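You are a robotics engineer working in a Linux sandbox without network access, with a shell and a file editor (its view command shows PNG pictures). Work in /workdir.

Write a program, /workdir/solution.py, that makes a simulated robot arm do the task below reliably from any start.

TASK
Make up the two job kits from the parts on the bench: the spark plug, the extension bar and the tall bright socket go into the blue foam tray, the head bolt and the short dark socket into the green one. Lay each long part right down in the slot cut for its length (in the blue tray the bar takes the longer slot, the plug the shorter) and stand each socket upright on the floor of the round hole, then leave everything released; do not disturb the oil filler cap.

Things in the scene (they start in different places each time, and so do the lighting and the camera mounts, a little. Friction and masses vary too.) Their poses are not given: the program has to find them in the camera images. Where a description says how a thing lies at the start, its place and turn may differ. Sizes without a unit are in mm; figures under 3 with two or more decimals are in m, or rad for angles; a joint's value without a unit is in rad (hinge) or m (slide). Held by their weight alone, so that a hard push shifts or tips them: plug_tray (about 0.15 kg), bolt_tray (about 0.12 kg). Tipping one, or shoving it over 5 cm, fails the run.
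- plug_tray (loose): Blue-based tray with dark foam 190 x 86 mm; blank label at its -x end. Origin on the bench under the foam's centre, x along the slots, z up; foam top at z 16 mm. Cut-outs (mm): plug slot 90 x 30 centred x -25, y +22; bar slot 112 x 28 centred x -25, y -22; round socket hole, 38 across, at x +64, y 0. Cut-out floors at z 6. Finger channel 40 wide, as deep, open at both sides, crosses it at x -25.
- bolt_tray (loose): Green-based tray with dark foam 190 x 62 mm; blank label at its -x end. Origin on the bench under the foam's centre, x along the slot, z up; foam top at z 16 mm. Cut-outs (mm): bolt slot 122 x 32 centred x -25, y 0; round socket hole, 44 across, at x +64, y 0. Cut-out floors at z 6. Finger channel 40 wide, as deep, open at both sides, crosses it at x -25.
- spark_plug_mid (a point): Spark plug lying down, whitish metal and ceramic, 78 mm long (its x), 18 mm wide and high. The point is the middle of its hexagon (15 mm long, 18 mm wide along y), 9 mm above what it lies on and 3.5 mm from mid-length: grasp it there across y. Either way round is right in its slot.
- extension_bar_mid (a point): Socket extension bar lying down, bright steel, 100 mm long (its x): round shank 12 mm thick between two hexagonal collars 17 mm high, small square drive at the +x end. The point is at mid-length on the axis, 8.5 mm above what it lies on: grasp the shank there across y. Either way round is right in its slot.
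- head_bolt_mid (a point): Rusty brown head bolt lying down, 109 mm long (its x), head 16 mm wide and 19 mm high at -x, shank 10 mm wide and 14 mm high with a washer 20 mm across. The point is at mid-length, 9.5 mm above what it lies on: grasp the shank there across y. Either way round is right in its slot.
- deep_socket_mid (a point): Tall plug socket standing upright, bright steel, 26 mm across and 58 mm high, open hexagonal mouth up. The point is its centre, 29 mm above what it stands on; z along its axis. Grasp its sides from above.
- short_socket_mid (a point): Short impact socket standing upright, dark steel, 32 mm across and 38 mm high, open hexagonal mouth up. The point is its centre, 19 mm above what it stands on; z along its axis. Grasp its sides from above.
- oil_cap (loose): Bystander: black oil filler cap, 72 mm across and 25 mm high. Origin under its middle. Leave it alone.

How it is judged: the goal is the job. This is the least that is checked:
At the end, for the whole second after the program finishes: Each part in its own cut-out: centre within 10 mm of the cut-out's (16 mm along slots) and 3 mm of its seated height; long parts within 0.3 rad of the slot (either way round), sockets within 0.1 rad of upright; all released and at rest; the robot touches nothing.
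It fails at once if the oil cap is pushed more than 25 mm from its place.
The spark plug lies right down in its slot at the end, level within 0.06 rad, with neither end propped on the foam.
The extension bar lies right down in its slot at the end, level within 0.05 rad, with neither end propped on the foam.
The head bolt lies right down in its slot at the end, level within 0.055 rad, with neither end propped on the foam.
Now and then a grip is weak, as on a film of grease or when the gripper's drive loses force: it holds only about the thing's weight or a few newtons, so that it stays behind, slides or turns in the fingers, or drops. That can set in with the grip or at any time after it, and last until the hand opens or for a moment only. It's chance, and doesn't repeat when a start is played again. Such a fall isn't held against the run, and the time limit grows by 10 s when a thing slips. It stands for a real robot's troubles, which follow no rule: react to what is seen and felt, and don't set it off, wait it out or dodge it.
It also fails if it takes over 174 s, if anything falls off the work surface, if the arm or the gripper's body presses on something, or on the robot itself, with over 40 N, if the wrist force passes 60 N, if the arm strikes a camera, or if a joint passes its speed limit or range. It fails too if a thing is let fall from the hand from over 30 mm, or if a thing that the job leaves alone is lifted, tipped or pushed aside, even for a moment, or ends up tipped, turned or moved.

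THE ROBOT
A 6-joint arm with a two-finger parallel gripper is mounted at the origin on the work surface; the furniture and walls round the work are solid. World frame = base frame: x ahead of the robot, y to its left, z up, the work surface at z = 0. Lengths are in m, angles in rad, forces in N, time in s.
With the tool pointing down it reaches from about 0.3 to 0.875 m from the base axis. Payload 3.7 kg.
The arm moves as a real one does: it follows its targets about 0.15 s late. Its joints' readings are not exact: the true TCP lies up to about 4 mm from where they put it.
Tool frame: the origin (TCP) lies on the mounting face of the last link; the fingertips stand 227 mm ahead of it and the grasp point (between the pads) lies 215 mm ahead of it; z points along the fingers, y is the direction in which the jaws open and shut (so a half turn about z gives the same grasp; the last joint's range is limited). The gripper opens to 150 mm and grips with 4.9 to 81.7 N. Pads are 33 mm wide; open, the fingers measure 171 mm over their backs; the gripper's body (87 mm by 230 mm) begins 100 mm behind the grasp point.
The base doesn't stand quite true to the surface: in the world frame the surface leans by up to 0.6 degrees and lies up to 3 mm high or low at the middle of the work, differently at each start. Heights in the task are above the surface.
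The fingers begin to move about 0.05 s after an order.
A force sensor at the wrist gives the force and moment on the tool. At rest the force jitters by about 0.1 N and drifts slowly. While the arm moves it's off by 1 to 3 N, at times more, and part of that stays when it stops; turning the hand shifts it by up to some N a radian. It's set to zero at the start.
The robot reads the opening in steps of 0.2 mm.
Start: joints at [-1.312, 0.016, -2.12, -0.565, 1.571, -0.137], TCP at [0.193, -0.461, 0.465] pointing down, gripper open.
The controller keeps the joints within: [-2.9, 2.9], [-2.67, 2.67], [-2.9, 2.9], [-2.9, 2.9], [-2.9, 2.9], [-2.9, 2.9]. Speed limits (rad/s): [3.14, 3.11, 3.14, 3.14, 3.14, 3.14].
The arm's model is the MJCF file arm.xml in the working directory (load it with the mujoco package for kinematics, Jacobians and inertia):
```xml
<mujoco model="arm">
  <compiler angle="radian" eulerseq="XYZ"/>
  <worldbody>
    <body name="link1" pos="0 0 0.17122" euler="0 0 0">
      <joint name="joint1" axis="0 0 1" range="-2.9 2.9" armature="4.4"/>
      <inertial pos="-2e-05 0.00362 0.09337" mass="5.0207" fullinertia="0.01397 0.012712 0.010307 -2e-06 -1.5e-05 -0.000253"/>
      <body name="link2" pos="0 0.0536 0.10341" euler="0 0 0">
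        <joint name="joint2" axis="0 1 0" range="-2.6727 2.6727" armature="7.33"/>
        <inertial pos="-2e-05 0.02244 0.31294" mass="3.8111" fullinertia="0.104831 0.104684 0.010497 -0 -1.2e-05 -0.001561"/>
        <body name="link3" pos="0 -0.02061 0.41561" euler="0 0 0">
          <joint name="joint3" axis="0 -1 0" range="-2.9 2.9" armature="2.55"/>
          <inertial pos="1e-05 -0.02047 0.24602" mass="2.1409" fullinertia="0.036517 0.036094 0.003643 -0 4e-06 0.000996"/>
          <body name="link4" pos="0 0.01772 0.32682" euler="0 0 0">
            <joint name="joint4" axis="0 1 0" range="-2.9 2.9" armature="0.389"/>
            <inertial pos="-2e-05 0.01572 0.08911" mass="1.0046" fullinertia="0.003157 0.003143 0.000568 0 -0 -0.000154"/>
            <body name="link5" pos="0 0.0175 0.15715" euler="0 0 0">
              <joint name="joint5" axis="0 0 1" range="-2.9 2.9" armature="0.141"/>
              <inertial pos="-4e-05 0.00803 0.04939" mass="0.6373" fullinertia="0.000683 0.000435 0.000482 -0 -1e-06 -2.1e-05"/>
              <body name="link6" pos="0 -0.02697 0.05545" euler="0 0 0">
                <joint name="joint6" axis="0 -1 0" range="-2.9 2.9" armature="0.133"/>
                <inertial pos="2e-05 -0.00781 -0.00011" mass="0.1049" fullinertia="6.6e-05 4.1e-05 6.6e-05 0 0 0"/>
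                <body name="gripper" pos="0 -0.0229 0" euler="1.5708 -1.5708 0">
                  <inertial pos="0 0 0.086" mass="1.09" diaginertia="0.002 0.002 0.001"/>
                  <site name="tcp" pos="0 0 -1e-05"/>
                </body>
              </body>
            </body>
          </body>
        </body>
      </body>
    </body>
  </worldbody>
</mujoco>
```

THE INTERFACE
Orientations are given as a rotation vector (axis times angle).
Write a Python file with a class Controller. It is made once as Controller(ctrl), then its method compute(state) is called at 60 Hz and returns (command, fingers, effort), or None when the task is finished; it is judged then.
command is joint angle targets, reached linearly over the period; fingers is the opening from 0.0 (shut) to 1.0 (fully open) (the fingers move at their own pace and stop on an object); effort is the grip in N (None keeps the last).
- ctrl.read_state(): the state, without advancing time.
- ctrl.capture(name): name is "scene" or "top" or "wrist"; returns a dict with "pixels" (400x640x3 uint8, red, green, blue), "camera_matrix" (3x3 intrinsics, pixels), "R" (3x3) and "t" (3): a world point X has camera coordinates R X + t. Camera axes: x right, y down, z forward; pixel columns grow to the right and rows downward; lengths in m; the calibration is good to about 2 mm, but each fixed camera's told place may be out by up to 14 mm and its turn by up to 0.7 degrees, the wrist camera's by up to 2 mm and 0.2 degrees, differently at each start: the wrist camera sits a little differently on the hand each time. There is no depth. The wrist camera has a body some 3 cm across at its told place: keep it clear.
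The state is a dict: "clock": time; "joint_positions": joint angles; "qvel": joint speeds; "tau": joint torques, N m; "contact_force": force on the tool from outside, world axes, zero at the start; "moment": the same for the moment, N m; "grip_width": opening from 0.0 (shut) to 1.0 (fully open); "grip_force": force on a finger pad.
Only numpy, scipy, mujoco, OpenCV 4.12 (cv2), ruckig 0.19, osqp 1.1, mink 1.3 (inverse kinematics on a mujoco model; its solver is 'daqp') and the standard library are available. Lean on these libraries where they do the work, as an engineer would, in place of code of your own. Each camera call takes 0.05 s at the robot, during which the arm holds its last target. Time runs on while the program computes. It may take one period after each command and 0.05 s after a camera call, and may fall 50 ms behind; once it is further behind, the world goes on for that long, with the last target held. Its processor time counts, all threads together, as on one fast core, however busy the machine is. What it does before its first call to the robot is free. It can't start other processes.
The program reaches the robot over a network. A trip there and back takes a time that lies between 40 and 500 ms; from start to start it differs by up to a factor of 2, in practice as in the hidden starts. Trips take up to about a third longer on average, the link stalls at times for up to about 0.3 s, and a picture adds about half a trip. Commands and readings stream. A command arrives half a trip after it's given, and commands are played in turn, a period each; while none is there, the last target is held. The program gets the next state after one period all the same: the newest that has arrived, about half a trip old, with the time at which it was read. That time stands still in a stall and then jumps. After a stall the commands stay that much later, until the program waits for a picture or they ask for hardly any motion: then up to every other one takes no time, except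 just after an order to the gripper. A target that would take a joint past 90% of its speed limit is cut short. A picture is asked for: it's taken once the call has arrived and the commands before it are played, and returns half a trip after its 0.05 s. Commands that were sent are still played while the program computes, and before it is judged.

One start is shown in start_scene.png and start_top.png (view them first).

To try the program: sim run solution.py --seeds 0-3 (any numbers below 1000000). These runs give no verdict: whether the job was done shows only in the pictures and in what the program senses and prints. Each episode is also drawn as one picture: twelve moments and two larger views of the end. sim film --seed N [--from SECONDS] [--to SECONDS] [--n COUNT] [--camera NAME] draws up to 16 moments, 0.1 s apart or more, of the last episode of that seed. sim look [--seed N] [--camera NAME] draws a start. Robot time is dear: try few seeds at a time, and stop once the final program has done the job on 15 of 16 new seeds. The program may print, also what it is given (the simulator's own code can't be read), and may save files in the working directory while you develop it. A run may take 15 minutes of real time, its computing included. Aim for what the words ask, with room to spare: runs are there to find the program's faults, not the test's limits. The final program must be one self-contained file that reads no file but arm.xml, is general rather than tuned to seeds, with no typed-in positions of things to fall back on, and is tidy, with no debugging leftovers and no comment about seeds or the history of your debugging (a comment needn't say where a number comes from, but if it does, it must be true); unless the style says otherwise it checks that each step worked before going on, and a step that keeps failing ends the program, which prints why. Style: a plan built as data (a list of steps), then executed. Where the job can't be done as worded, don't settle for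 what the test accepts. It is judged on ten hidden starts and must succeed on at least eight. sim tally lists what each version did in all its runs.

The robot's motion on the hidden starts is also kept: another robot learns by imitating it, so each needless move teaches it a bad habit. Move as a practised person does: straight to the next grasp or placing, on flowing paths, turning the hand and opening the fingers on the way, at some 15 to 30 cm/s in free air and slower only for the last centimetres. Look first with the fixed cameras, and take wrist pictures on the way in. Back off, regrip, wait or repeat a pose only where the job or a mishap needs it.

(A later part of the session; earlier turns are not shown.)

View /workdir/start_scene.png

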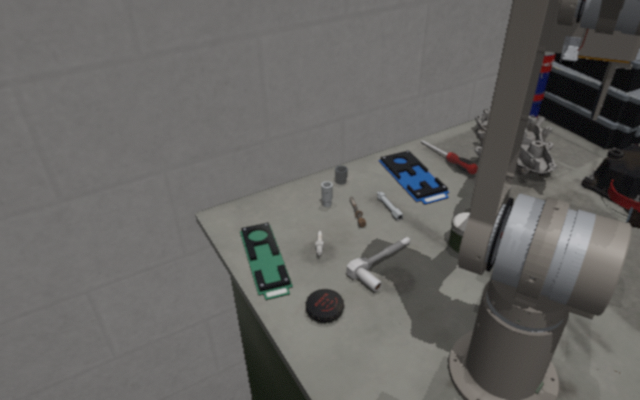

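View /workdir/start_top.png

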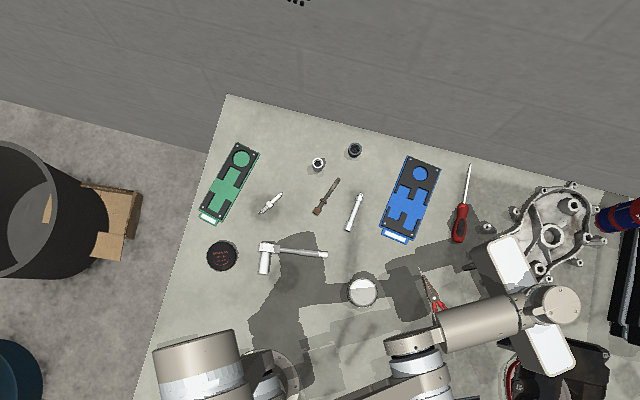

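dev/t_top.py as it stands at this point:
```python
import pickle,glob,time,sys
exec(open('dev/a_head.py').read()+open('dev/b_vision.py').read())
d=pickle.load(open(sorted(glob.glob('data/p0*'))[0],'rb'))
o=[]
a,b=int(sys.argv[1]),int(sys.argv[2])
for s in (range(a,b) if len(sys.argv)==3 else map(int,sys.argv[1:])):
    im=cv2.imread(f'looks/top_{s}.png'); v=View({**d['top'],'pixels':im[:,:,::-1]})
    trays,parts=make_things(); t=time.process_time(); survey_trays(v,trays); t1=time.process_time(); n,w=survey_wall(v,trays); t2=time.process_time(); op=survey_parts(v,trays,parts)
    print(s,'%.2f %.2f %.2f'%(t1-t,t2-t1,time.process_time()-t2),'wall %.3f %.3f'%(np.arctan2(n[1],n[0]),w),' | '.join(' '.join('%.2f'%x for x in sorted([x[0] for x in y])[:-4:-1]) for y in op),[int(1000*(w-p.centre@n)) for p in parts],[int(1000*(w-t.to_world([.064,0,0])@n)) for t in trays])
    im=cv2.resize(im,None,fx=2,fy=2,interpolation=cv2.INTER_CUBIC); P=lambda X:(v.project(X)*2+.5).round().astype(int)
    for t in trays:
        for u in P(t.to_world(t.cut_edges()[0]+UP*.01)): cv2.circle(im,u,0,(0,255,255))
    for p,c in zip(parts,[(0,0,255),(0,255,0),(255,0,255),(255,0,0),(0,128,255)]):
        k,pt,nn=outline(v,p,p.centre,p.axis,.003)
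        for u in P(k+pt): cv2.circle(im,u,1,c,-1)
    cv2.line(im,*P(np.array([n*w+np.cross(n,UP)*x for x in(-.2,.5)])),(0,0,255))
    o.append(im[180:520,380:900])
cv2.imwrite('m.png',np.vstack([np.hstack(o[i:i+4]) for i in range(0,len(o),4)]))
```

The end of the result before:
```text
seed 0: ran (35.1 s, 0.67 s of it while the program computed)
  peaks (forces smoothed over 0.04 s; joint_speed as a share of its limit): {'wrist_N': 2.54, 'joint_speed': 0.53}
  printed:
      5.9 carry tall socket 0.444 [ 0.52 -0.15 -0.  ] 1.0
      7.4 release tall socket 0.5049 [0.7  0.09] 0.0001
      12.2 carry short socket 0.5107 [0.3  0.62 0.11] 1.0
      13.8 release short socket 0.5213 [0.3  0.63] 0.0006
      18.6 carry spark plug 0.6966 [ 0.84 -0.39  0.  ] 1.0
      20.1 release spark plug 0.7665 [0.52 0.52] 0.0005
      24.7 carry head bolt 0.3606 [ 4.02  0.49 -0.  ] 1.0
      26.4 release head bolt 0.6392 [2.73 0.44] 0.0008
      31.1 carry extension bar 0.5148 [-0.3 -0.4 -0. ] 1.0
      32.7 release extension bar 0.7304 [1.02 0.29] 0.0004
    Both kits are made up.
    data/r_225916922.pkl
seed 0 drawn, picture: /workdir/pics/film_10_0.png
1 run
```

View /workdir/pics/film_10_0.png

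```bash
cd /workdir; cat > dev/show.py <<'E'
import pickle,glob,sys,os
exec(open('dev/a_head.py').read()+open('dev/b_vision.py').read()+open('dev/c_ctrl.py').read())
import matplotlib
E
python -c "import matplotlib" ; cat > dev/show.py <<'E'
import pickle,glob,sys,os
exec(open('solution.py').read())
np.set_printoptions(precision=1,suppress=True,linewidth=160)
f=sys.argv[1] if len(sys.argv)>1 and sys.argv[1]!='-' else max(glob.glob('data/r_*'),key=os.path.getmtime)
d=pickle.load(open(f,'rb')); trays,parts=make_things(); PN={p.name:p for p in parts}; TN={t.name:t for t in trays}
o=[]
for i,c in enumerate(d['pics']):
    if c['name']!='wrist' or i==0: continue
    v=View(c,d['corr']); im=c['pixels'][:,:,::-1].copy(); im=cv2.resize(im,None,fx=2,fy=2,interpolation=cv2.INTER_CUBIC); P=lambda X:(v.project(X)*2+.5).round().astype(int)
    fs=[x for x in d['fits'] if x[0]==i]; cen=(660,380); txt=''
    if fs:
        _,n,(sc,ce,ax),c0,a0=max(fs,key=lambda x:x[2][0]); k,pt,nn=outline(v,PN[n],ce,ax,.003); txt=' '.join('%.2f'%x[2][0] for x in fs[:4]); cen=P(ce)
        for u in P(k+pt): cv2.circle(im,u,1,(0,0,255),-1)
    for j,n,(org,yaw,ag,er) in d['tfits']:
        if j==i:
            for u in P((TN[n].cut_edges()[0]+UP*FOAM_TOP)@turn(yaw).T+org): cv2.circle(im,u,1,(0,255,255),-1)
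            if '-v' in sys.argv: print(i,c['step'],n,org*1000,'%.3f'%yaw,ag,'%.1f'%(er*1000))
    x0=int(np.clip(cen[0]-240,0,800)); im=im[200:600,x0:x0+480].copy() if cen[1]>300 else im[:400,x0:x0+480].copy()
    cv2.putText(im,f"{i} {c['st']['clock']:.1f} {c['step'][0]} {txt}",(3,18),0,.6,(0,0,255),2); o.append(im)
while len(o)%4: o.append(o[0]*0)
cv2.imwrite('m.png',np.vstack([np.hstack(o[i:i+4]) for i in range(0,len(o),4)]))
# traces
arm=Arm(); T=[];X=[]
for st,p,op,cur,ct in d['log']:
    arm.state=st; T.append(st['clock']); X.append([*arm.measured()[0],st['grip_width']*150,st['grip_force'],*st['contact_force']])
T=np.array(T);X=np.array(X); sp=np.r_[np.zeros(4),np.linalg.norm(X[4:,:3]-X[:-4,:3],axis=1)/np.maximum(T[4:]-T[:-4],.03)]
im=np.full((900,1900,3),255,np.uint8); sx=1880/T[-1]
for r,(y,lo,hi,n) in enumerate([(sp,0,.5,'speed'),(X[:,2],0,.15,'z'),(X[:,3],0,60,'width'),(X[:,4],0,25,'gripF'),(X[:,7],-10,30,'Fz')]):
    cv2.polylines(im,[np.c_[T*sx,(r+1)*175-(np.clip(y,lo,hi)-lo)/(hi-lo)*165].astype(np.int32)],False,(200,0,0)); cv2.line(im,(0,(r+1)*175),(1900,(r+1)*175),(180,)*3); cv2.putText(im,f'{n} {lo}..{hi}',(0,r*175+22),0,.5,(0,0,0))
for t in range(0,int(T[-1]),2): cv2.putText(im,str(t),(int(t*sx),893),0,.4,(0,0,0))
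cv2.imwrite('m2.png',im)
E
python dev/show.py - -v
```

View /workdir/m.png

View /workdir/m2.png

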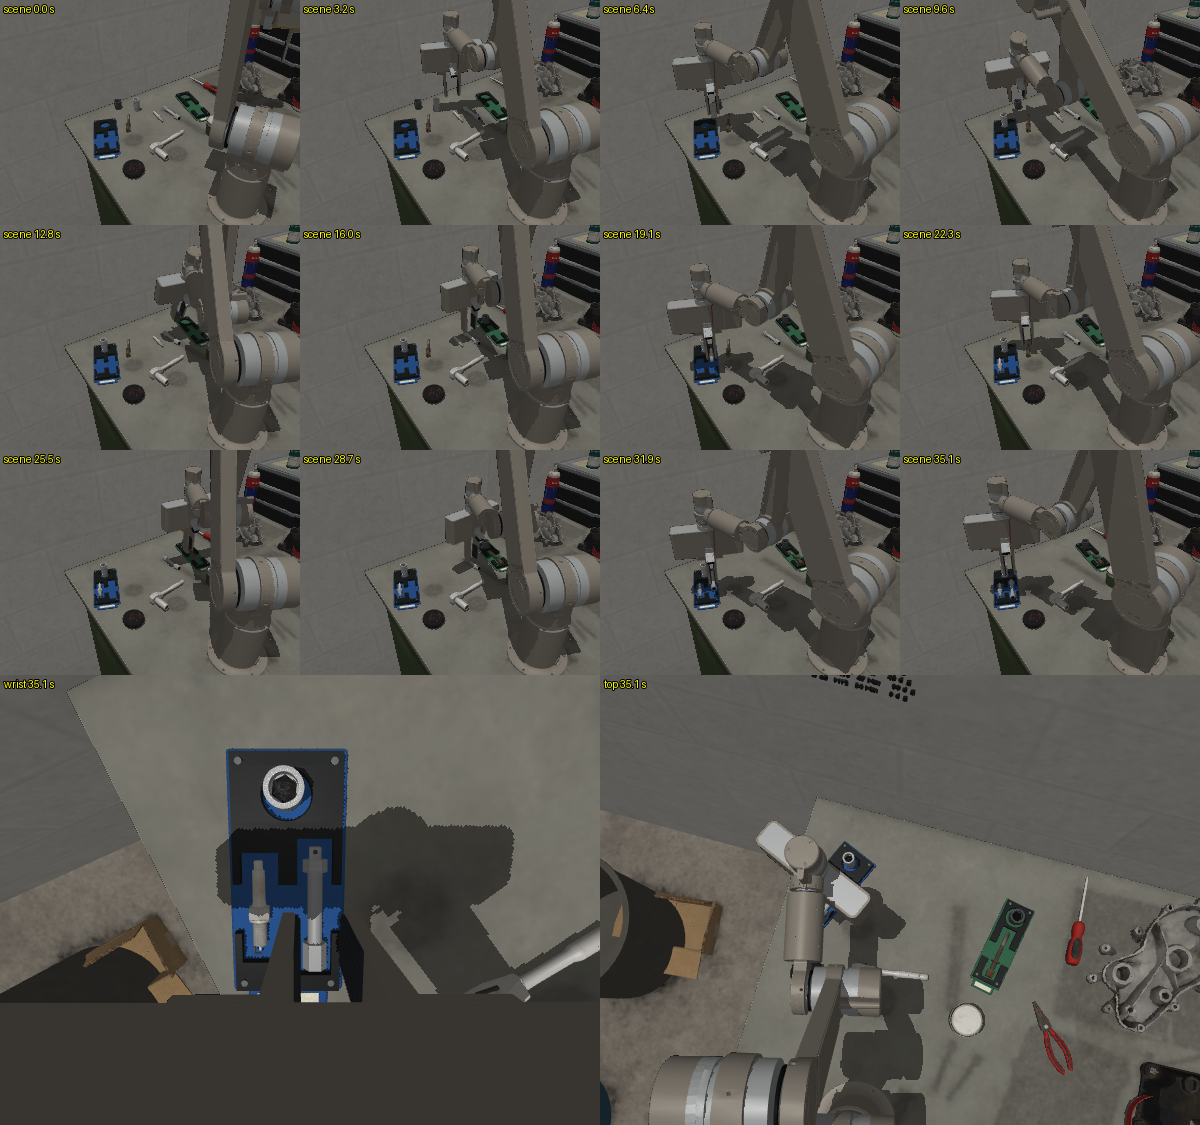

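```text
2 ('approach', 'tall socket') green tray [ 382.6 -319.5    0.6] -0.440 79 0.6
3 ('carry', 'tall socket') blue tray [510.   63.1   3.3] -0.663 44 0.8
6 ('carry', 'short socket') green tray [ 382.7 -319.4    0.1] -0.446 51 1.2
8 ('approach', 'spark plug') green tray [ 382.2 -319.4   -0.2] -0.442 54 0.6
9 ('carry', 'spark plug') blue tray [510.   63.3   2.6] -0.663 95 0.4
10 ('release', 'spark plug') blue tray [510.5  62.7   2.5] -0.664 77 0.4
11 ('approach', 'head bolt') blue tray [510.1  63.3   2.7] -0.661 69 0.5
12 ('carry', 'head bolt') green tray [ 382.4 -318.8    0.2] -0.445 74 0.5
13 ('release', 'head bolt') green tray [ 382.7 -318.9    0.8] -0.451 54 0.6
14 ('approach', 'extension bar') green tray [ 382.3 -318.9   -0. ] -0.446 69 0.5
15 ('carry', 'extension bar') blue tray [510.   63.3   3.1] -0.662 103 0.4
16 ('release', 'extension bar') blue tray [510.4  62.9   2.6] -0.663 75 0.4
Traceback (most recent call last):
  File "<string>", line 1, in <module>
    import matplotlib
ModuleNotFoundError: No module named 'matplotlib'
```

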